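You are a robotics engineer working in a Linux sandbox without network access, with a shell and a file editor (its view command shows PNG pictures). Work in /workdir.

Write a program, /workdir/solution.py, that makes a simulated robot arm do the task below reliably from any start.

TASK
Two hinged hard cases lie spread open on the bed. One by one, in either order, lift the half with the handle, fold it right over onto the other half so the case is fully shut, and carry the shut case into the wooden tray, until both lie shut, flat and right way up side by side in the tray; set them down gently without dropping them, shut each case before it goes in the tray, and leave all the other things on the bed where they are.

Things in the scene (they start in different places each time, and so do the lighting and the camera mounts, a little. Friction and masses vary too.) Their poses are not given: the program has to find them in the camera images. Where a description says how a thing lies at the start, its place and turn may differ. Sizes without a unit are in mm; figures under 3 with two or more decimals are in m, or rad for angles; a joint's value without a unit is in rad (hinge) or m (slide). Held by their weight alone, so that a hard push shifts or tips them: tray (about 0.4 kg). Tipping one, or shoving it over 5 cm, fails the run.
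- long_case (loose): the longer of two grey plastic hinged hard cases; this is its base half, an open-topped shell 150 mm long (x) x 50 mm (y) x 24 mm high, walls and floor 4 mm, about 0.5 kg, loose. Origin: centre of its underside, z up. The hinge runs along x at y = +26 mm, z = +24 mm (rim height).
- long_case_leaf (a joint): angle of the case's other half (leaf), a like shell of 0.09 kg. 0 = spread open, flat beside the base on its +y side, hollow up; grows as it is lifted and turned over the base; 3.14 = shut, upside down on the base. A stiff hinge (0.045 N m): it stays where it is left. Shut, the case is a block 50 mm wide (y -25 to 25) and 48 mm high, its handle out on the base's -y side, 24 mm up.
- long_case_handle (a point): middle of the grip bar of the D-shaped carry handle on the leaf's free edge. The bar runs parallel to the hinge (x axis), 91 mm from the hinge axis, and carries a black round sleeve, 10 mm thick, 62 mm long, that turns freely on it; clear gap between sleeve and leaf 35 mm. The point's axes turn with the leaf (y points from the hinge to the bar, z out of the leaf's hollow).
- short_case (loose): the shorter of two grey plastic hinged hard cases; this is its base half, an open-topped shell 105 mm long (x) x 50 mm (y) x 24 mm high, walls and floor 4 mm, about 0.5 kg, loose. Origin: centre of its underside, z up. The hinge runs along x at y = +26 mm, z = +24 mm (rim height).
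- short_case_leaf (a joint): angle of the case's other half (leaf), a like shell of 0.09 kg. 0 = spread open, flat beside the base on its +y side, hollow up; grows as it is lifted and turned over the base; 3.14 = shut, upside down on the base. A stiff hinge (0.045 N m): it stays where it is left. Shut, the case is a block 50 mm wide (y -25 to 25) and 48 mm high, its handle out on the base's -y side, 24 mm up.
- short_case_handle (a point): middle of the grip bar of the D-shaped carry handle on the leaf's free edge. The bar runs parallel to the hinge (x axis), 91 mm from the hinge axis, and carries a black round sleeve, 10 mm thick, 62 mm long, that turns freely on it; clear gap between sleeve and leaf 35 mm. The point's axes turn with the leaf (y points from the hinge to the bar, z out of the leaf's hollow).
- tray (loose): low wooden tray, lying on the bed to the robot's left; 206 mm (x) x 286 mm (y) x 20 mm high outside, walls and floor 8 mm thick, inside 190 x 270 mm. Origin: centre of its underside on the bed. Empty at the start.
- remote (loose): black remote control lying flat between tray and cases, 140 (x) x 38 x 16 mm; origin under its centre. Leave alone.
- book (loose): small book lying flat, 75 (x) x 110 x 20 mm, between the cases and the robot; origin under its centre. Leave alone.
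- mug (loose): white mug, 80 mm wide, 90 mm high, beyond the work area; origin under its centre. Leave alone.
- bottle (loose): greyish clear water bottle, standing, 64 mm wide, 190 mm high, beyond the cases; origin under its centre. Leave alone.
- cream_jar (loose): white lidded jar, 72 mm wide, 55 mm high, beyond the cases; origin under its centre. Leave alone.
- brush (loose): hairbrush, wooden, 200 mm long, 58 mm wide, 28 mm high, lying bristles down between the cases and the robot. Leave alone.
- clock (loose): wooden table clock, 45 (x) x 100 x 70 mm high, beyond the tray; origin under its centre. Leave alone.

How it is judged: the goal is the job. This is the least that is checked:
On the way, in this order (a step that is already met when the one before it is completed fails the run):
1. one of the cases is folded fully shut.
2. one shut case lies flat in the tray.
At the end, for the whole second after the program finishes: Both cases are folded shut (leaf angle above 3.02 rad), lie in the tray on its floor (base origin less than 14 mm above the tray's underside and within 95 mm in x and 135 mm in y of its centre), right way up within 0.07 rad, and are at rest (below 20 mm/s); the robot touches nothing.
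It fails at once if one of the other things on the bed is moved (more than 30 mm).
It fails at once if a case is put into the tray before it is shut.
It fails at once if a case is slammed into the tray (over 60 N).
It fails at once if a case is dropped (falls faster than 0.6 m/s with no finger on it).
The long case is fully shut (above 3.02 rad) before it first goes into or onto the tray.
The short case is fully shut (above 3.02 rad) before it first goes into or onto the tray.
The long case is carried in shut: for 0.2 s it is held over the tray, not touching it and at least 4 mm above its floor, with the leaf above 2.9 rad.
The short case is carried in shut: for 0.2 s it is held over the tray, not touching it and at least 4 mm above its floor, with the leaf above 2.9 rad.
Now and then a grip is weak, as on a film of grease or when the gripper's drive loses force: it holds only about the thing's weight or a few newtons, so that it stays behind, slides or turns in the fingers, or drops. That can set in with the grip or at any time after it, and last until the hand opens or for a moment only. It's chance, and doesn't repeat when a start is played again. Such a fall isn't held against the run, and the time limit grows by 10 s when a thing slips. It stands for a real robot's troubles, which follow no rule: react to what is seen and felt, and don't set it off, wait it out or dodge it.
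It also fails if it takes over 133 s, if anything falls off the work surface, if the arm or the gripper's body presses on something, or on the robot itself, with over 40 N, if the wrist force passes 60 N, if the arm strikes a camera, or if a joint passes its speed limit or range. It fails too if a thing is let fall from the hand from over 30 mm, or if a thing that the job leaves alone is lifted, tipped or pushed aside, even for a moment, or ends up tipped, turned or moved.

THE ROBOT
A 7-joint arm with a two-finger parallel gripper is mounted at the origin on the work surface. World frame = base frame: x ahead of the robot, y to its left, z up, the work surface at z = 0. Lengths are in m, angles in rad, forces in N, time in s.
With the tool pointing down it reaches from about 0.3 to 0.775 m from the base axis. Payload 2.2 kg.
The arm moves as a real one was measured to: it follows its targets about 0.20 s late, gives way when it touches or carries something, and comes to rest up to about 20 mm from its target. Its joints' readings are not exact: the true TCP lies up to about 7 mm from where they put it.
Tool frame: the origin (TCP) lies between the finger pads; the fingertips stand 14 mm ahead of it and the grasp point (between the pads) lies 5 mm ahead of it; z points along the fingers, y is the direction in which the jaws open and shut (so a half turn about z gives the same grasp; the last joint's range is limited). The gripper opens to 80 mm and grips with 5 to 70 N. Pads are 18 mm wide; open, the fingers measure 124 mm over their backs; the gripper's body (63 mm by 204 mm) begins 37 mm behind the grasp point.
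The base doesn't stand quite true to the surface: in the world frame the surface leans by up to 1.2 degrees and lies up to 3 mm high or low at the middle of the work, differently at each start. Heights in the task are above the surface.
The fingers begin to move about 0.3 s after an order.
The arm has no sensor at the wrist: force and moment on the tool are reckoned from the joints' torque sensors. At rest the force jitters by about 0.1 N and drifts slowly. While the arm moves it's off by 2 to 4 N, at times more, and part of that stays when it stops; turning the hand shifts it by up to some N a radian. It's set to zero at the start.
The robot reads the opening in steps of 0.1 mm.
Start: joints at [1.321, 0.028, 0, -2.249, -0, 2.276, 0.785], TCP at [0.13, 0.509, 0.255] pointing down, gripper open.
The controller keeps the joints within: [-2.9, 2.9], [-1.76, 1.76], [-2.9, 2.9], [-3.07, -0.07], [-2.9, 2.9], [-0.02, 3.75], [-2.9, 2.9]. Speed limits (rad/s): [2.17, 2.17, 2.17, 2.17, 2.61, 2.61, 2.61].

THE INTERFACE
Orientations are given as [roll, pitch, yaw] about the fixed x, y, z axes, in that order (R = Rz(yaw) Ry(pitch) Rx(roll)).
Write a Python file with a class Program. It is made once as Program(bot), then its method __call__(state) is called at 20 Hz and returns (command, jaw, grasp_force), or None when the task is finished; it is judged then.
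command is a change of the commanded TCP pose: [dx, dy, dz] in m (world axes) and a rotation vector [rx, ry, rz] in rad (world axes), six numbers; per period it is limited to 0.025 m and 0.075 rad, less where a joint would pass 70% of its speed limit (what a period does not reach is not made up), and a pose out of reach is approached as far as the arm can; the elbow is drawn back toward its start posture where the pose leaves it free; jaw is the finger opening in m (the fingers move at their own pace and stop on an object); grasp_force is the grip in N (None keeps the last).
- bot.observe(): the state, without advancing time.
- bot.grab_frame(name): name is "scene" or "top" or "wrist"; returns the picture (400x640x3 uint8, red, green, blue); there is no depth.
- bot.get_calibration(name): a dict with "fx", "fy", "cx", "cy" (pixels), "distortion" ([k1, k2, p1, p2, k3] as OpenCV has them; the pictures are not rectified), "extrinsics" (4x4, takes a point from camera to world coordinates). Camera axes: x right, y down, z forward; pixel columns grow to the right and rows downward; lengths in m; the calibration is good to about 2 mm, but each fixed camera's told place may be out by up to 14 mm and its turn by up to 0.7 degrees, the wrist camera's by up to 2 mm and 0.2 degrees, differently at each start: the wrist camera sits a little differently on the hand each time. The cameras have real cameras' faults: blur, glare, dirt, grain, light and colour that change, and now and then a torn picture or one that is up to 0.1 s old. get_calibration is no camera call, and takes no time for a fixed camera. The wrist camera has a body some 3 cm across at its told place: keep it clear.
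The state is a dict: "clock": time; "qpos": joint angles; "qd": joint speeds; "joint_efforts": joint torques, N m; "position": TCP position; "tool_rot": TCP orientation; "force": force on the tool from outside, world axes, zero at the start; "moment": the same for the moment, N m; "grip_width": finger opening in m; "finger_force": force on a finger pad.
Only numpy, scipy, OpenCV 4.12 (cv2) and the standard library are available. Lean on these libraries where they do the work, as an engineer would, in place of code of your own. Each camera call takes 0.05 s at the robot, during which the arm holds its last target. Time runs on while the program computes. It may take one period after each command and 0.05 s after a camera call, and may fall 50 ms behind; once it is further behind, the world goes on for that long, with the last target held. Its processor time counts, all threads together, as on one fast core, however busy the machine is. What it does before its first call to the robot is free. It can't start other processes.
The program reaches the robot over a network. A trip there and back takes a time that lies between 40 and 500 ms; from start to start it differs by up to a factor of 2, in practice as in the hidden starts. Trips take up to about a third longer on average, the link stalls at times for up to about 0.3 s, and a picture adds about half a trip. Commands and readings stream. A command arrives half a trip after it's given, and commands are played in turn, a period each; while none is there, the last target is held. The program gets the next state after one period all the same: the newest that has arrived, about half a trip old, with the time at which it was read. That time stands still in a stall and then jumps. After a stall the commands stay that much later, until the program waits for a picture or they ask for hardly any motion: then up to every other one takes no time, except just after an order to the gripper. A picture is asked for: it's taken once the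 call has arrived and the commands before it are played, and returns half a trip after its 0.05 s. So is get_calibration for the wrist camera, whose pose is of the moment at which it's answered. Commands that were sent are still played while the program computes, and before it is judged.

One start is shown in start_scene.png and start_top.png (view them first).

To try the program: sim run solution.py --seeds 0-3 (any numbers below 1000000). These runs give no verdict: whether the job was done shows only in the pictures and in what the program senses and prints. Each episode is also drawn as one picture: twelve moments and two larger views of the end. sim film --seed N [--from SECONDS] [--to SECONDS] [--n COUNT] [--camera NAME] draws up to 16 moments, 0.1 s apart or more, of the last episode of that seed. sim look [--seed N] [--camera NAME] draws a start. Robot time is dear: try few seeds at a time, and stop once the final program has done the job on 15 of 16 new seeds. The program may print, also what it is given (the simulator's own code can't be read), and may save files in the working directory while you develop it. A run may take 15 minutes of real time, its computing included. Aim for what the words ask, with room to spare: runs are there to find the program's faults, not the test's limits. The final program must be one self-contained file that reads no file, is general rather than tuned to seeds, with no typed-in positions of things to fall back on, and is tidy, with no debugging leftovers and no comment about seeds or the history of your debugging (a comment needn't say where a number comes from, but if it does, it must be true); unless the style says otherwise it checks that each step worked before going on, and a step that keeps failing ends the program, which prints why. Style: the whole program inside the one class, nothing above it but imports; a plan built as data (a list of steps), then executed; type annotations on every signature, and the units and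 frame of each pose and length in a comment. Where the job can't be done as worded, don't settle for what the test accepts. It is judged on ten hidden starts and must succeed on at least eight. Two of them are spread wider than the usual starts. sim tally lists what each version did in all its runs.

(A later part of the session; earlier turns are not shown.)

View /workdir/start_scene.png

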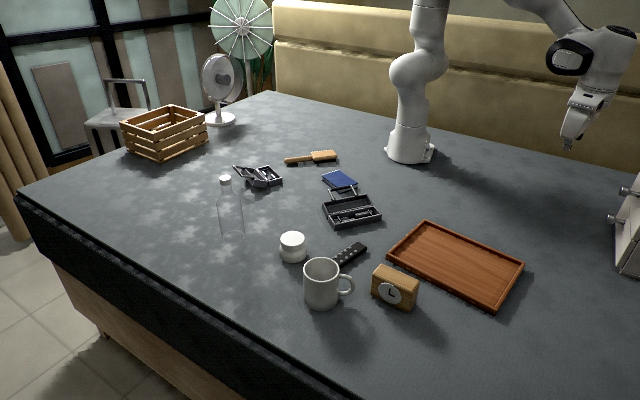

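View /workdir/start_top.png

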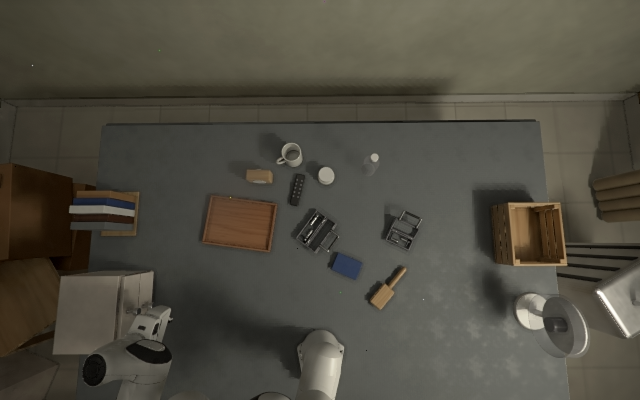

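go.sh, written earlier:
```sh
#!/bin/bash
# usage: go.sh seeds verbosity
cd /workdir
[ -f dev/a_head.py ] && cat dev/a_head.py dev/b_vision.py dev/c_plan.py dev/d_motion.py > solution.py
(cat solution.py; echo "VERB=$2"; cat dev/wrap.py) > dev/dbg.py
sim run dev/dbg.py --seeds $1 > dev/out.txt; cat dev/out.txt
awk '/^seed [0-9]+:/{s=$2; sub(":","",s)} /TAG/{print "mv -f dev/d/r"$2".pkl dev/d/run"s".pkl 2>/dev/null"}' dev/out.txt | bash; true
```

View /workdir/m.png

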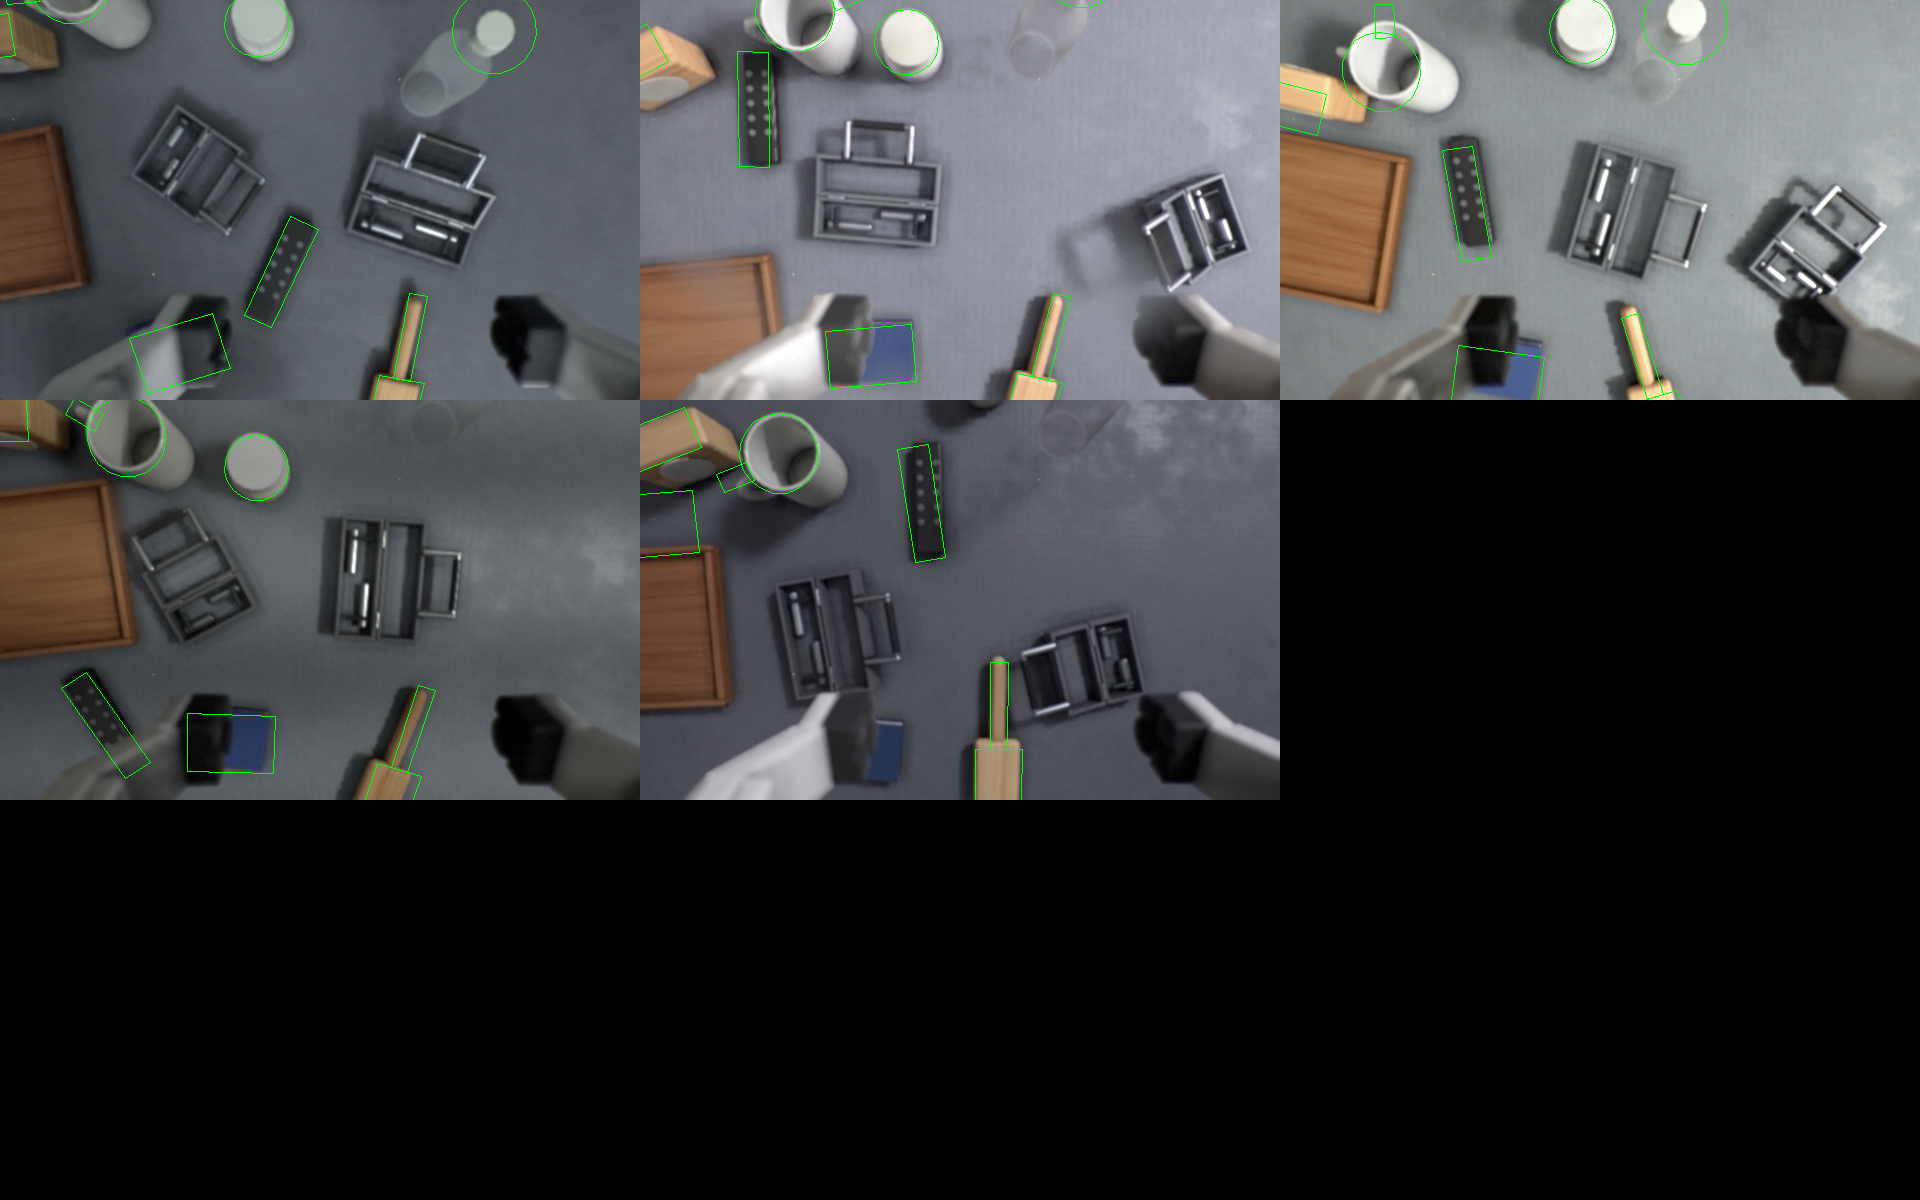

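```bash
cd /workdir && cat > dev/ed.py <<'E'
class F:
    def __init__(s,p): s.p=p; s.t=open(p).read()
    def rep(s,a,b):
        assert s.t.count(a)==1,(a,s.t.count(a)); s.t=s.t.replace(a,b); return s
    def between(s,a,b,new):
        i=s.t.index(a); j=s.t.index(b,i+1); s.t=s.t[:i]+new+s.t[j:]; return s
    def save(s): open(s.p,'w').write(s.t)
E
mkdir dev/old; mv dev/[abcd]_*.py dev/old; python3 - <<'E'
import sys; sys.path.insert(0,'dev'); from ed import F
f=F('solution.py')
f.between("    def _busy_spots","    @staticmethod\n    def _distance",'''    def _busiest_spot(self, view: View, taken: list[Solid]) -> np.ndarray:
        """The place (m, world) within reach with the most fine detail in the top picture, the solids aside."""
        corner = np.append(self.MAP_CENTRE - self.MAP_HALF, self.SHELL_HEIGHT)
        flat = self._flatten(view, view.bright, corner, 2 * self.MAP_HALF, self.MAP_CELL)
        detail = np.minimum(np.abs(flat - cv2.GaussianBlur(flat, (0, 0), 2.5)), 0.1)
        grid = np.meshgrid(*(c + self.MAP_CELL * np.arange(n) for c, n in zip(corner, flat.shape[::-1])))
        places = np.dstack([*grid, np.zeros_like(flat)])
        detail *= (self._distance(places, taken) > 0.02) & (np.abs(np.hypot(*grid) - 0.56) < 0.27)
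        return self._peaks(cv2.GaussianBlur(detail, (0, 0), 13), places, 1, 1)[0]

    def _map_error(self, view: View, case: Body) -> np.ndarray:
        """What must be added ([x, y], m, world) to a measured case's place in the top picture."""
        steps = np.arange(-0.021, 0.022, 0.0015)
        shifts = np.array(list(itertools.product(steps, steps))) + self.tray_error
        pixel, normal, sign, seen = self._project(view, case, case.pose + np.vstack([np.zeros(7), 0.01 * np.eye(7)[:2]]))
        use = seen[0] > 0.3
        moved = pixel[0, use] - (shifts @ (pixel[1:] - pixel[0]).mean(1) / 0.01)[:, None]
        strength = self._edge_strength(self._sample(self._contrast(view), moved), normal[0, use], sign[0, use], 0.05)
        return shifts[strength.sum(1).argmax()]

    def _footprint(self, case: Body) -> list[Solid]:
        """Solids that cover a measured case, spread flat, where the uncorrected top picture shows it."""
        shift = np.append(self._map_error(self.top, case), 0)
        return [solid._replace(centre=solid.centre - shift, half=solid.half + [0.005, 0.005, 0.1])
                for solid in self._case_solids(case, np.append(case.pose[:6], 0))]

''')
f.rep('''            axes = turns[self._sample(view.bright, image[None, :, :2] / image[None, :, 2:]).argmax()]
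''','''            ring = self._sample(view.bright, image[None, :, :2] / image[None, :, 2:])[0]
            axes = turns[(ring - np.maximum(np.roll(ring, 3), np.roll(ring, -3))).argmax()]
''').rep("its handle is where it is brightest just outside the rim","its handle is the narrow bright mark just outside the rim")
f.rep("        self.tray.pose = pose\n","        self.tray.pose, self.tray_error = pose, pose[:2] - self.tray.pose[:2]\n")
f.rep("        self.tray_solids: list[Program.Solid] = []\n","        self.mapped: list[Program.Solid] = []  # all that is accounted for in the top picture\n        self.tray_error = np.zeros(2)  # measured less mapped place of the tray, m, world\n")
f.rep("self.things, self.tray_solids = [], []","self.things, self.mapped = [], []").rep("self._find_thing(self.top, name, self.things + self.tray_solids)","self._find_thing(self.top, name, self.mapped)")
f.rep('''            if name == "tray":
                self.tray.pose, self.tray_solids = np.array([x, y, 0, 0, 0, yaw, 0]), solids
''','''            self.mapped += solids
            if name == "tray":
                self.tray.pose = np.array([x, y, 0, 0, 0, yaw, 0])
''')
f.between("    def _find_cases","    def _measure_case",'''    def _find_case(self) -> Action:
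        """Looks at the busiest spot of the top picture that is not accounted for, and measures the case there."""
        spot = self._busiest_spot(self.top, self.mapped + self.barren)
        centre = spot + np.append(self.tray_error, 0)
        view = yield from self._look(centre + [0.015, 0, 0], self.SURVEY_Z, 0.0)
        gradient = self._contrast(view)
        known = [solid for case in self.cases if case.pose is not None for solid in self._case_solids(case, case.pose)]
        fits = []
        for case in (case for case in self.cases if case.pose is None):
            guesses = self._guess_case(view, gradient, case, centre, np.full(2, 0.095), (0.0, 1.0))
            guesses = [pose for pose in guesses if self._distance(pose[:3] + [0, 0, 0.02], known) > 0.02]
            fits += [(case, *self._best_fit(view, gradient, case, guesses, self.NEW_SPREAD))] if guesses else []
        fits = [fit for fit in fits if fit[3] > self.GOOD_FIT + 0.1]
        if not fits:
            self.barren.append(self.Solid(spot, np.eye(3), np.full(3, 0.03), 0.03))
            raise self.Setback("there is none where the top picture is busiest")
        case, case.pose, *_ = max(fits, key=lambda fit: fit[2] * fit[3])
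        self.mapped += self._footprint(case)

    def _choose_order(self) -> Action:
        """Fits the map to the measured tray and cases. The case nearer the tray goes first, unless it has less room."""
        yield from self._tick()
        self.things += self._find_thing(self.top, "remote", self.mapped)[2]
        measured = np.array([body.pose[:2] for body in (self.tray, *self.cases)]) @ [1, 1j]
        errors = np.array([self.tray_error, *(self._map_error(self.top, case) for case in self.cases)]) @ [1, 1j]
        correct = np.polyfit(measured - errors, measured, 1)  # complex: a turn, a scale and a shift
        for solid in self.things:
            place = np.polyval(correct, solid.centre[:2] @ [1, 1j])
            solid.centre[:2] = place.real, place.imag
        self.cases.sort(key=lambda case: 5 * np.linalg.norm(case.pose[:2] - self.tray.pose[:2]) + self._plan_fold(case)[0])

''')
f.rep("        self.tray_error = np.zeros(2)","        self.barren: list[Program.Solid] = []  # spots of the top picture where no case was found\n        self.tray_error = np.zeros(2)")
f.rep('''self.Step("find the cases", self._find_cases), self.Step("choose the order", self._choose_order)]''','''self.Step("find a case", self._find_case), self.Step("find the other case", self._find_case),
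                     self.Step("choose the order", self._choose_order)]''')
f.save()
E
dev/go.sh 11 2
```

```text
seed 11: ran (50.24 s, 2.98 s of it while the program computed)
  peaks (forces smoothed over 0.04 s; joint_speed as a share of its limit): {'wrist_N': 9.35, 'joint_speed': 0.33}
  printed:
    0.1 > map the bed
    0.2 > measure the tray
          4.5 err [ -3.3  -1.7  -3.8  16.9  -8.7 -15.5] F [-0.3 -0.2  1.5] w 80.0 0.0 z 330
       fit tray [554.3 305.7  -3.2] [-0.005 -0.014 -0.214  0.   ] 62 0.97
    4.9 > find a case
          7.4 err [ -1.    5.3  -0.2 -19.3  -4.    6.4] F [-1.1  0.5  1.8] w 80.0 0.0 z 330
       fit long case [ 562.  -108.6   -4.2] [ 0.004 -0.002  2.849  0.08 ] 165 0.77
       fit short case [ 583.7 -114.7   -0.5] [ 0.004 -0.002  2.851  0.033] 96 0.64
    7.8 > find the other case
          10.1 err [ 1.2  2.3  0.1 -0.8  0.8  5.8] F [-3.   1.7  1.8] w 80.0 0.0 z 330
       fit short case [ 471.2 -352.7   -0.8] [ 0.    -0.004  4.037  0.127] 124 0.76
    10.6 > choose the order
       fold long case 0.03 (-1, 0.0, 0.0, 0.0, 0.0)
       fold short case 0.09 (-1, 0.0, 0.0, 0.0, 0.0)
    10.7 > measure the first case
          12.5 err [ 5.8 -3.1 -0.6 13.3 25.2 17.3] F [-0.8  0.9  0.3] w 80.0 0.0 z 225
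       fit long case [ 562.3 -107.1   -5. ] [0.008 0.005 2.859 0.163] 129 0.72
    13.0 > fold the first case
       fold long case 0.0 (-1, 0.0, 0.0, 0.0, 0.0)
          15.0 err [ -8.2   2.    2.8   2.6 -14.8  -3.9] F [-1.6  1.8  1.4] w 34.0 0.0 z 65
          17.0 err [-1.9  0.7  3.2 -2.2 -1.4  2.9] F [-1.1  1.4  0.5] w 34.0 0.0 z 40
          18.0 err [-0.2  0.3  0.8 -3.2  1.4  0.7] F [-0.1  0.6  0.7] w 34.0 0.0 z 40
          19.0 err [ 0.9  1.7 -0.2  2.1  2.4 -0.4] F [-1.5  1.8  1. ] w 9.1 30.0 z 40
          23.3 err [ 1.1  1.2  0.6  2.1 13.3 -1.9] F [-0.9  1.9  1.8] w 9.1 30.0 z 62
          24.4 err [ 0.3 -1.4 -0.5 -1.6 10.9 -0.5] F [-0.9  1.9  1.4] w 28.0 0.0 z 62
    25.0 > press the first case shut
          26.3 err [  8.5  -5.6  -6.6 -20.5  -3.6  -6.3] F [-3.3 -0.2  0.9] w 0.4 0.0 z 91
          28.7 err [-5.5  0.5  7.4 27.5  1.6  3.5] F [-2.9  3.3  2.6] w 0.4 0.3 z 54
          29.8 err [-5.5  0.6 10.2 27.6  1.6  3.3] F [-4.   2.4  5.4] w 0.4 1.2 z 51
    30.4 > check that the first case is shut
          32.1 err [ -5.2   3.7   2.2  28.    2.  -18.5] F [-0.5  0.9  1.5] w 68.0 0.0 z 225
       fit long case [ 563.1 -106.9   -4.4] [0.008 0.004 2.853 3.13 ] 40 0.48
    32.5 s, check that the first case is shut: its shape does not fit the wrist picture
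    32.5 > measure the first case
          34.0 err [  3.7  -5.   -1.5 -25.2 -13.8  -0.3] F [-0.2  0.   2.1] w 68.0 0.0 z 290
       fit long case [579.2 -62.8 -20.1] [-0.028  0.024  2.858  3.144] 63 0.58
          36.4 err [-6.2  4.1  1.2 26.1  7.4 18.2] F [-2.4  1.6  0.5] w 68.0 0.0 z 225
       fit long case [579.  -74.6 -21.3] [-0.001  0.     2.848  3.165] 18 0.36
    36.9 s, measure the first case: its shape does not fit the wrist picture
    36.9 > measure the first case
          38.3 err [  8.1  -3.8  -0.  -27.1  -2.3 -18.4] F [-1.2  2.2  0.5] w 68.0 0.0 z 290
       fit long case [575.8 -68.3 -23.9] [0.031 0.018 5.997 1.555] 65 0.53
          40.4 err [-4.4  0.8 -1.5 29.6 -4.5 24.7] F [-1.5  2.4  0.5] w 68.0 0.0 z 225
       fit long case [573.6 -75.5 -24.4] [0.001 0.    6.004 1.423] 43 0.46
    40.8 s, measure the first case: its shape does not fit the wrist picture
    40.8 > measure the first case
          42.2 err [  3.6   1.2   1.4 -27.4   0.  -25.9] F [-1.5  1.6  0.3] w 68.0 0.0 z 290
       fit long case [575.6 -67.8 -24.5] [0.044 0.066 5.992 1.547] 67 0.54
          44.3 err [-4.8 -0.8 -2.4 27.7 -0.2 26.1] F [-1.5  0.9  2.2] w 68.0 0.0 z 225
       fit long case [573.8 -72.9 -23.9] [ 0.099 -0.003  5.997  1.325] 36 0.43
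    44.7 s, measure the first case: its shape does not fit the wrist picture
    44.7 > measure the first case
          46.2 err [  4.8   1.6   2.3 -28.9   5.  -25. ] F [-0.9  0.6  0.2] w 68.0 0.0 z 290
       fit long case [575.4 -67.8 -25. ] [0.049 0.057 5.993 1.54 ] 65 0.53
          48.3 err [-4.5 -1.3 -1.9 26.7 -0.1 25.7] F [-1.5  1.   1.4] w 68.0 0.0 z 225
       fit long case [573.7 -73.3 -24.8] [0.09  0.01  5.994 1.332] 39 0.44
    48.7 s, measure the first case: its shape does not fit the wrist picture
    Giving up: could not measure the first case in 4 tries.
    TAG 06070582
seed 11 drawn, picture: /workdir/pics/film_10_11.png
1 run
```

```bash
cd /workdir && cat > dev/show.py <<'E'
# show.py seed [fit indices...]  : overlay fits
exec(open('dev/tv.py').read())
bodies={n:P._case(n,l) for n,l in P.CASE_LENGTHS.items()}; bodies['tray']=P._tray()
out=[]
for arg in sys.argv[1:]:
    s,*idx=arg.split(':'); d=pickle.load(open(f'dev/d/run{s}.pkl','rb'))
    idx=[int(i) for i in idx[0].split(',')] if idx else range(len(d['F']))
    for i in idx:
        k,name,r,prev,sp=d['F'][i]; cam,im,c,st,step=d['S'][k]; v=P._view(cam,im,c)
        big=cv2.undistort(im[:,:,::-1].copy(),np.array([[c['fx'],0,c['cx']],[0,c['fy'],c['cy']],[0,0,1]]),c['distortion'])
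        big=cv2.resize(big,None,fx=1.7,fy=1.7,interpolation=cv2.INTER_CUBIC); draw(big,v,bodies[name],r[0],1.7)
        m=P._project(v,bodies[name],r[0][None])[0][0].mean(0)*1.7
        big=cv2.getRectSubPix(big,(500,500),(float(m[0]),float(m[1]))); cv2.putText(big,f"{s}:{i} t={st['clock']:.0f} {r[2]:.2f} a={r[0][6]:.2f}",(5,20),0,.6,(0,255,255),2); out.append(big)
n=len(out); out+=[out[0]*0]*3
cv2.imwrite('m.png',np.vstack([np.hstack(out[i:i+4]) for i in range(0,n,4)]))
E
python3 dev/show.py 11:1,3,4,5,6,7,8,9; sim film --seed 11 --from 17 --to 31 --n 16
```

View /workdir/m.png

```text
picture: /workdir/pics/part_0_11.png
Traceback (most recent call last):
  File "/workdir/dev/show.py", line 11, in <module>
    big=cv2.resize(big,None,fx=1.7,fy=1.7,interpolation=cv2.INTER_CUBIC); draw(big,v,bodies[name],r[0],1.7)
                                                                          ~~~~^^^^^^^^^^^^^^^^^^^^^^^^^^^^^
  File "<string>", line 10, in draw
IndexError: arrays used as indices must be of integer (or boolean) type
```

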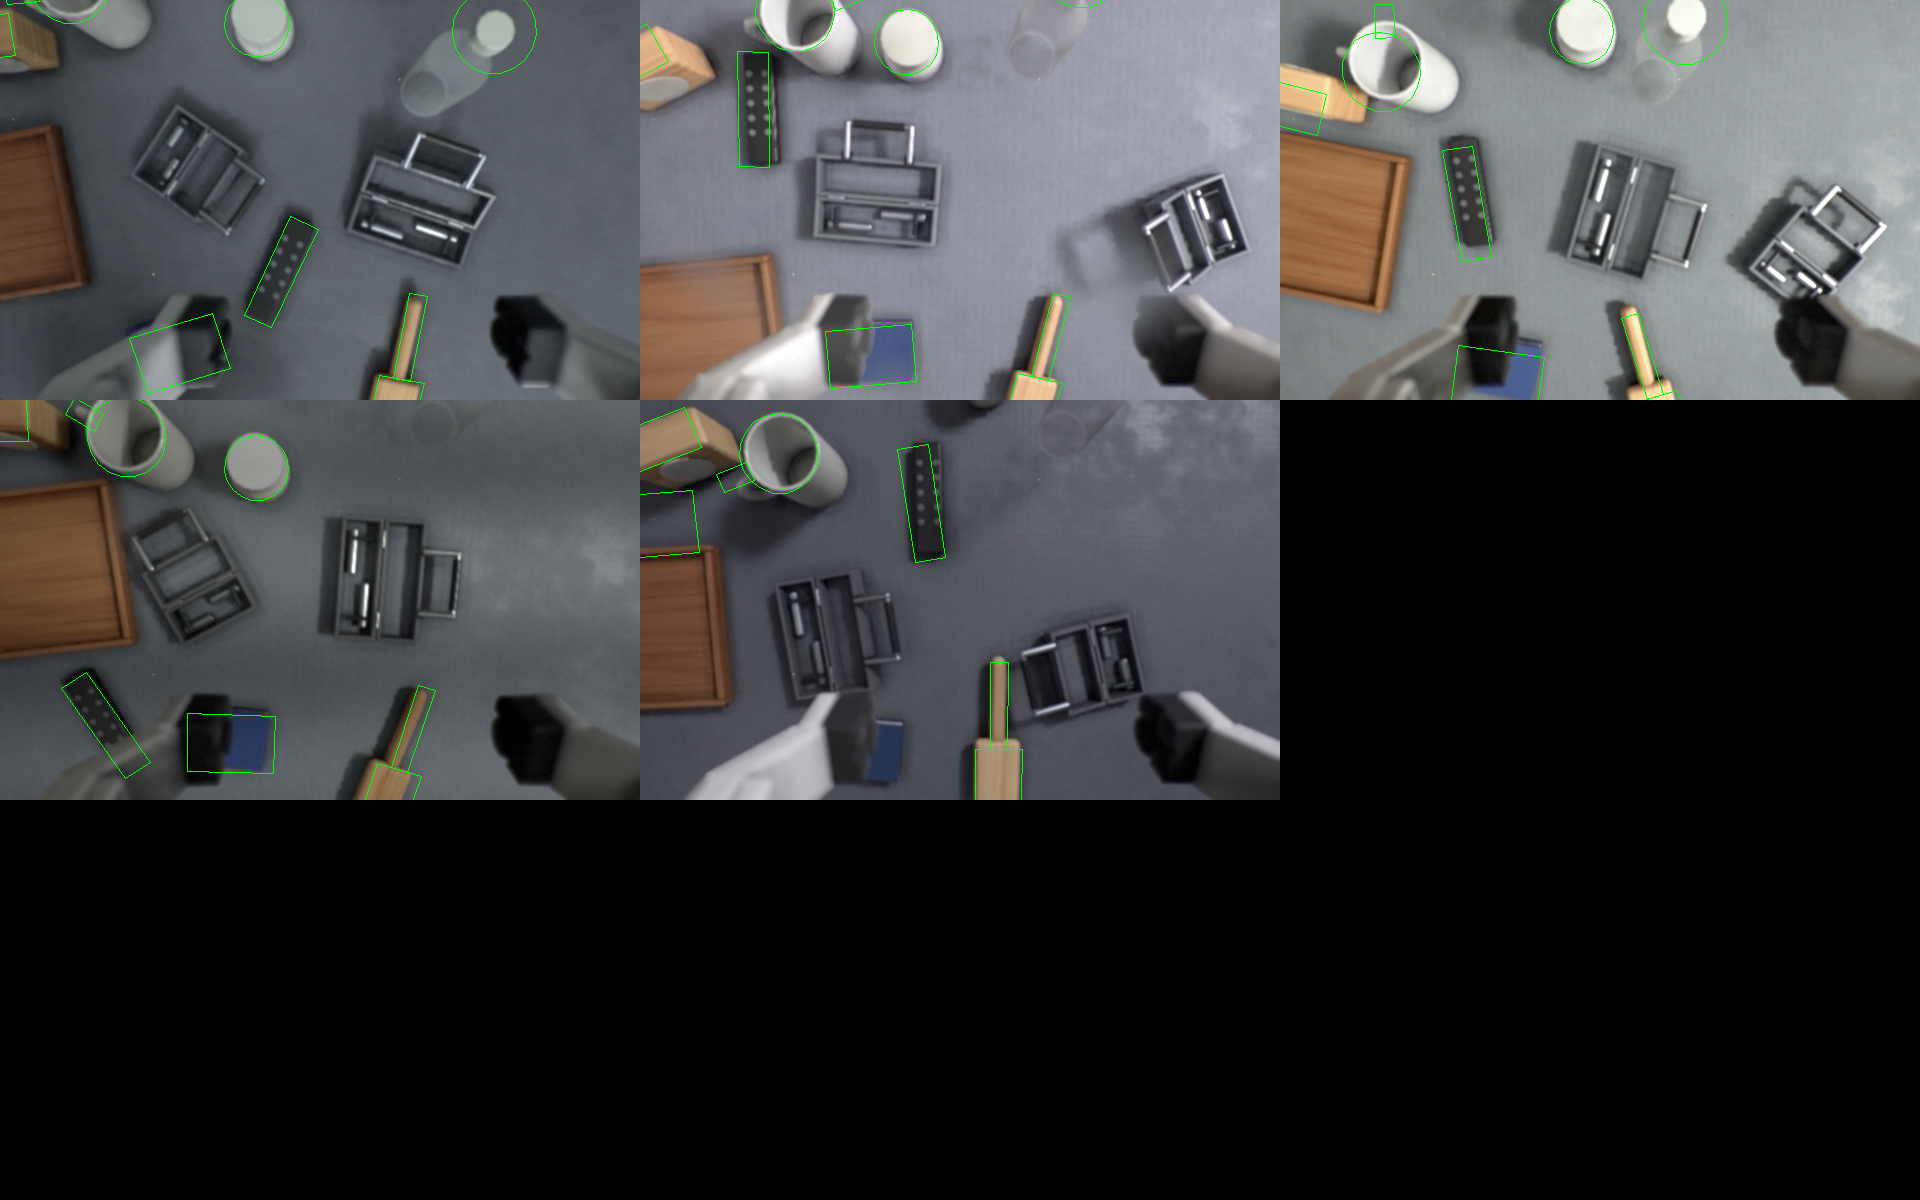

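```bash
cd /workdir && sed -i 's/pix\[0\]\[seen\[0\]\]/pix[0][seen[0]>0.1]/' dev/tv.py; python3 dev/show.py 11:1,3,4,5,6,7,8,9
```

View /workdir/m.png

View /workdir/pics/part_0_11.png

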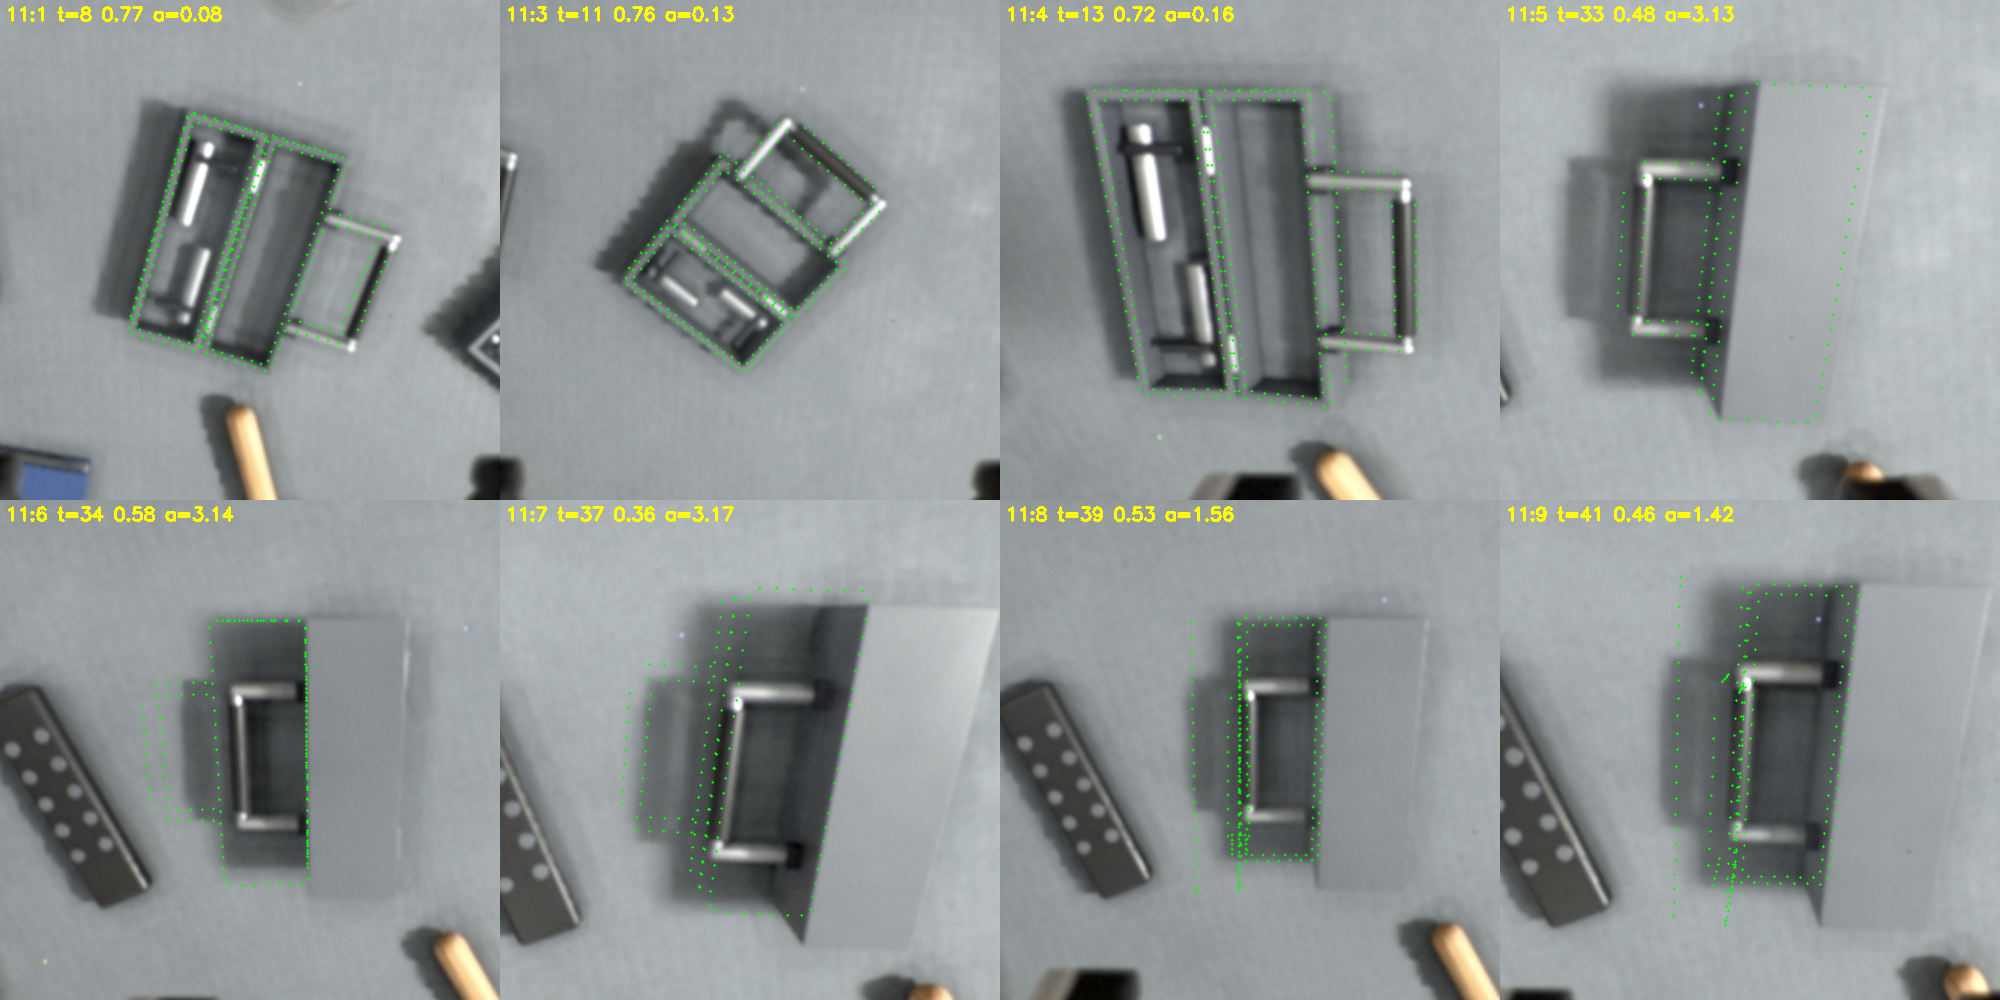

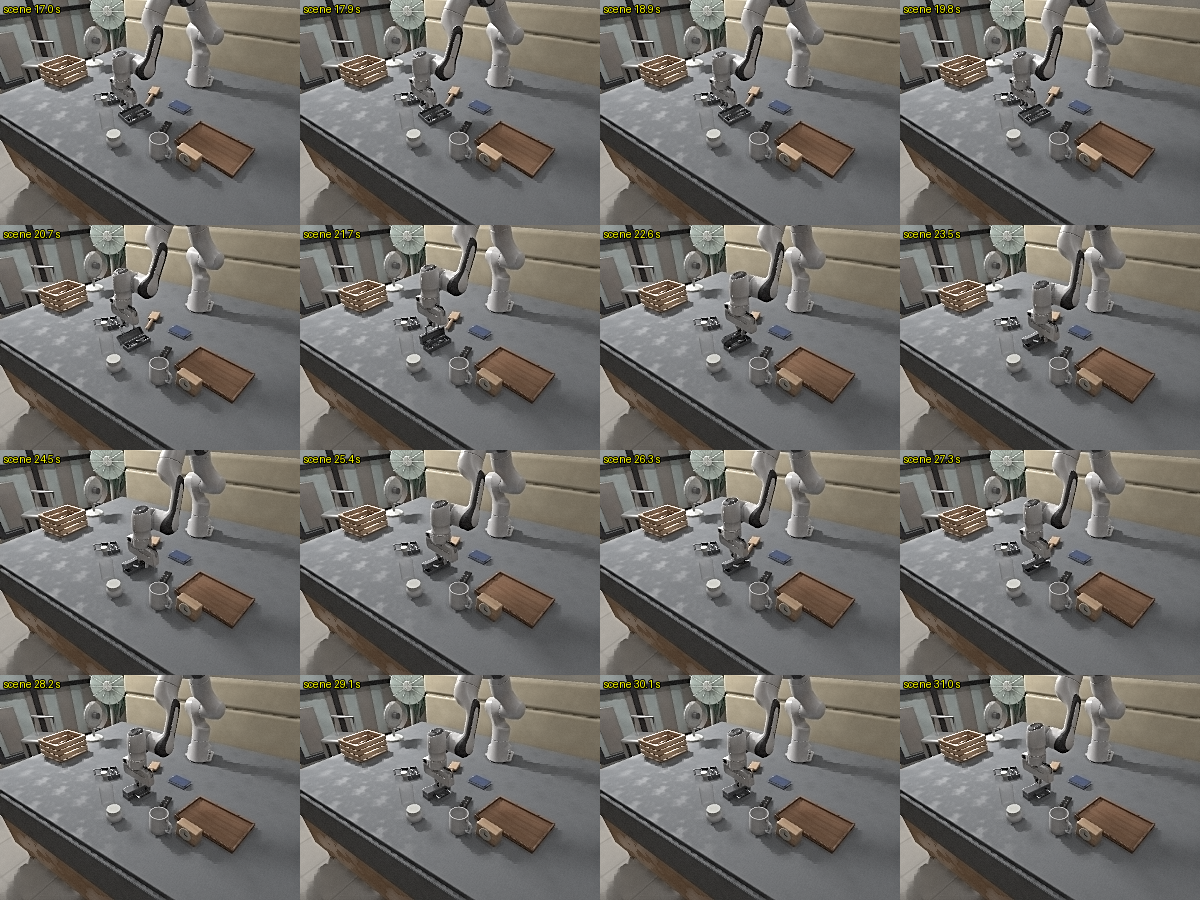

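```bash
cd /workdir && python3 - <<'E'
import sys; sys.path.insert(0,'dev'); from ed import F
f=F('solution.py')
f.between("    @staticmethod\n    def _gradient","    @staticmethod\n    def _sample",'''    @staticmethod
    def _edge_field(channel: np.ndarray, faint: float) -> np.ndarray:
        """Per pixel: the gradient, and 0 to 1 for its size; one of size faint counts half."""
        across, down = (cv2.Scharr(channel, cv2.CV_32F, *order, scale=1 / 32) for order in ((1, 0), (0, 1)))
        power = across * across + down * down
        return np.dstack([across, down, power / (power + faint * faint)])

    @classmethod
    def _sharp_edges(cls, view: View) -> np.ndarray:
        """The edge field of a wrist picture, in which faint sharp edges count for more than soft shadows."""
        light = np.exp(view.bright)  # edges in its log would be shifted towards their dark side
        soft = cv2.GaussianBlur(light, (0, 0), 3)
        field = cls._edge_field(light, 0.008 * soft)
        fine, coarse = (np.hypot(part[..., 0], part[..., 1]) for part in (field, cls._edge_field(soft, 1)))
        crest, soft_crest = (cv2.dilate(size, np.ones((5, 5), np.uint8)) + 1e-6 for size in (fine, coarse))
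        field[..., 2] *= np.sqrt(fine / crest) * np.clip((0.8 - soft_crest / crest) / 0.3, 0.1, 1)
        return field

''')
f.between("    @staticmethod\n    def _edge_strength","    @staticmethod\n    def _flatten",'''    @staticmethod
    def _edge_strength(field: np.ndarray, normal: np.ndarray, sign: np.ndarray) -> np.ndarray:
        """0 to 1: how well samples of an edge field fit edges of the given normal and sign."""
        slope = field[..., 0] * normal[..., 0] + field[..., 1] * normal[..., 1]
        aligned = slope * slope / (field[..., 0] ** 2 + field[..., 1] ** 2 + 1e-12)
        return (slope * sign >= 0) * np.square(np.square(aligned)) * field[..., 2]

''')
f.rep("gradient = cls._gradient(cls._flatten(view, channel, corner, 2 * (half + pad * cell), cell))","field = cls._edge_field(cls._flatten(view, channel, corner, 2 * (half + pad * cell), cell), faint)")
f.rep('''cls._edge_strength(gradient, np.array([np.cos(a), np.sin(a)], np.float32), np.float32(1), faint)
                  for a in bins]''','''cls._edge_strength(field, np.float32([np.cos(a), np.sin(a)]), np.float32(1)) for a in bins]''')
f.rep("normal, sign, cls.FAINT_EDGE) * seen","normal, sign) * seen").rep("0.25 * seen.sum(1)","cls.CHANCE * seen.sum(1)").rep("normal, sign, 2 * cls.FAINT_EDGE)[:, 1:-1]","normal, sign)[:, 1:-1]")
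f.rep("    FAINT_EDGE = 0.02  # relative change of brightness per pixel\n","    CHANCE = 0.2  # edge strength below which a point of a model speaks against it\n")
f.between("    def _guess_case","    def _best_fit",'''    @classmethod
    def _scan(cls, view: View, field: np.ndarray, body: Body, poses: np.ndarray, half: float, step: float,
              count: int) -> list[np.ndarray]:
        """Slides each of the body poses (n, 7) up to half (m) each way in world x and y, in steps of step (m).
        Gives the count best poses, each at its best place."""
        steps = step * np.arange(-round(half / step), round(half / step) + 1)
        shifts = np.array(list(itertools.product(steps, steps)))
        image_shifts = np.float32(shifts @ view.matrix[:, :2].T)[:, None]
        results = []
        for pose, *projected in zip(poses, *cls._project(view._replace(rows=10 * view.rows), body, poses)):
            image, normal, sign, weight = (np.float32(part[projected[-1] > 0.3]) for part in projected)
            if len(weight):
                moved = image + image_shifts
                evidence = cls._edge_strength(cls._sample(field[:view.rows], moved[..., :2] / moved[..., 2:]), normal, sign)
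                evidence = (evidence - cls.CHANCE) @ weight
                results.append((evidence.max(), pose + np.append(shifts[evidence.argmax()], np.zeros(5))))
        return [pose for _, pose in sorted(results, key=lambda result: -result[0])[:count]]

    @staticmethod
    def _varied(pose: np.ndarray, yaws: Iterable[float], angles: Iterable[float], lifts: Iterable[float] = (0,)) -> np.ndarray:
        """Copies of a body pose, turned by the yaws (rad), with the leaf angles (rad) and raised by the lifts (m)."""
        return np.array([[*pose[:2], pose[2] + lift, *pose[3:5], pose[5] + yaw, angle]
                         for yaw, angle, lift in itertools.product(yaws, angles, lifts)])

    def _guess_open_case(self, view: View, field: np.ndarray, case: Body, centre: np.ndarray) -> list[np.ndarray]:
        """Likely body poses of an open case near centre (m, world, on the surface), from the rim of its base."""
        length, width, height = case.size
        lines = (self._frame_lines((0, 0, 0), length, width, 0, False)
                 + self._frame_lines((0, 0, 0), length - 2 * self.SHELL_WALL, width - 2 * self.SHELL_WALL, 1, False))
        scored = self._match(view, view.bright, self._edges(lines, 0.012), centre + [0, 0, height], np.full(2, 0.095),
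                             0.0015, np.arange(0, np.pi, 0.045), 0.04)
        return [self._scan(view, field, case, self._varied(np.array([x, y, centre[2], 0, 0, yaw, 0]), (0, np.pi),
                                                           np.arange(0, 1.1, 0.07)), 0.0015, 0.0015, 1)
                for x, y, yaw in self._peaks(*scored, 6, 4)]

''')
f.rep('''        return [self._scan(view, field, case, self._varied(np.array([x, y, centre[2], 0, 0, yaw, 0]), (0, np.pi),
                                                           np.arange(0, 1.1, 0.07)), 0.0015, 0.0015, 1)
                for x, y, yaw in self._peaks(*scored, 6, 4)]
''','''        rims = [np.array([x, y, centre[2], 0, 0, yaw, 0]) for x, y, yaw in self._peaks(*scored, 6, 4)]
        return [pose for rim in rims for pose in self._scan(
            view, field, case, self._varied(rim, (0, np.pi), np.arange(0, 1.1, 0.07)), 0.0015, 0.0015, 1)]
''')
f.rep("        return pixel, normal, sign, weight * seen","        return image, normal, sign, weight * seen").rep("each edge point's pixel, its normal","each edge point's homogeneous pixel, its normal")
f.rep('''        pixel, normal, sign, seen = cls._project(view, body, poses)
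        strength = cls._edge_strength(cls._sample(gradient, pixel),''','''        image, normal, sign, seen = cls._project(view, body, poses)
        strength = cls._edge_strength(cls._sample(gradient, image[..., :2] / image[..., 2:]),''')
f.rep('''            pixel, normal, sign, seen = cls._project(view, body, pose + np.vstack([np.zeros(7), nudge * np.eye(7)]))
            use = seen[0] > 0.3
''','''            image, normal, sign, seen = cls._project(view, body, pose + np.vstack([np.zeros(7), nudge * np.eye(7)]))
            pixel, use = image[..., :2] / image[..., 2:], seen[0] > 0.3
''').rep("slope = (profile * normal).sum(-1)","slope = (profile[..., :2] * normal).sum(-1)")
f.between("        steps = np.arange(-0.021","    def _footprint",'''        expected = case.pose - np.append(self.tray_error, np.zeros(5))
        mapped, = self._scan(view, self._edge_field(view.bright, 0.05), case, expected[None], 0.021, 0.0015, 1)
        return (case.pose - mapped)[:2]

''')
f.between("        _, places = scored","        if strength < self.GOOD_FIT",'''        field = self._edge_field(view.warm, 0.02)
        guesses = self._scan(view, field, self.tray, self._varied(self.tray.pose, (-0.03, 0, 0.03), [0]), 0.05, 0.003, 1)
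        pose, _, strength = self._best_fit(view, field, self.tray, guesses, self.NEW_SPREAD)
''')
f.rep("self._guess_case(view, gradient, case, centre, np.full(2, 0.095), (0.0, 1.0))","self._guess_open_case(view, gradient, case, centre)")
f.t=f.t.replace("self._contrast(view)","self._sharp_edges(view)")
import re
f.t=re.sub(r"\bgradient(?=[,:]| =)","field",f.t).replace("the field, and 0 to 1","the gradient, and 0 to 1")
f.save()
E
cat > dev/t5.py <<'E'
exec(open('dev/tv.py').read())
d=pickle.load(open('dev/d/run11.pkl','rb')); case=P._case('l',.15); out=[]
cam,im,c,st,_=d['S'][4]; P.state=st; print(np.linalg.inv(P._tool_frame())@c['extrinsics'])
prior=np.array([.5623,-.1071,-.003,0,0,2.859,np.pi])
for k in range(5,9):
    cam,im,c,st,_=d['S'][k]; v=P._view(cam,im,c); t=time.time(); f=P._sharp_edges(v)
    g=P._scan(v,f,case,P._varied(prior,np.arange(-.12,.13,.02),[np.pi]),.07,.002,4); t=time.time()-t
    for p in g:
        r=P._best_fit(v,f,case,[p],P.NEW_SPREAD); print(k,p[:2]*1e3,r[0][:3]*1e3,r[0][3:],r[1:],t)
    r=P._best_fit(v,f,case,g,P.NEW_SPREAD)
    big=cv2.cvtColor((f[...,2]*255).astype(np.uint8),8); big=cv2.resize(big,None,fx=1.7,fy=1.7); draw(big,v,case,r[0],1.7,(0,0,255)); out.append(big[:560,100:1000])
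cv2.imwrite('m.png',np.vstack([np.hstack(out[:2]),np.hstack(out[2:])]))
E
OMP_NUM_THREADS=1 python3 dev/t5.py
```

View /workdir/m.png

```text
[[ 0.    -0.952 -0.306  0.065]
 [ 1.     0.    -0.    -0.014]
 [ 0.    -0.306  0.952 -0.079]
 [ 0.     0.     0.     1.   ]]
5 [ 562.3 -111.1] [ 562.057 -110.578   -2.694] [ 0.002 -0.002  2.852  3.134] (np.float64(35.825961365480595), np.float64(0.4103060475982236)) 1.436643362045288
5 [ 560.3 -117.1] [ 560.298 -116.948   -0.311] [ 0.001 -0.     2.851  3.154] (np.float64(32.99847700769955), np.float64(0.39377531647719105)) 1.436643362045288
5 [ 562.3 -107.1] [ 563.798 -106.133   -0.267] [0.001 0.004 2.832 3.062] (np.float64(38.52068811092019), np.float64(0.4270971393259341)) 1.436643362045288
5 [ 562.3 -111.1] [ 562.061 -110.576   -2.742] [ 0.001 -0.002  2.852  3.134] (np.float64(35.76200520166154), np.float64(0.40993669406251493)) 1.436643362045288
Traceback (most recent call last):
  File "/workdir/dev/t5.py", line 11, in <module>
    big=cv2.cvtColor((f[...,2]*255).astype(np.uint8),8); big=cv2.resize(big,None,fx=1.7,fy=1.7); draw(big,v,case,r[0],1.7,(0,0,255)); out.append(big[:560,100:1000])
                                                                                                 ~~~~^^^^^^^^^^^^^^^^^^^^^^^^^^^^^^^
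  File "<string>", line 10, in draw
cv2.error: OpenCV(4.12.0) :-1: error: (-5:Bad argument) in function 'circle'
> Overload resolution failed:
>  - Can't parse 'center'. Expected sequence length 2, got 3
>  - Can't parse 'center'. Expected sequence length 2, got 3
```

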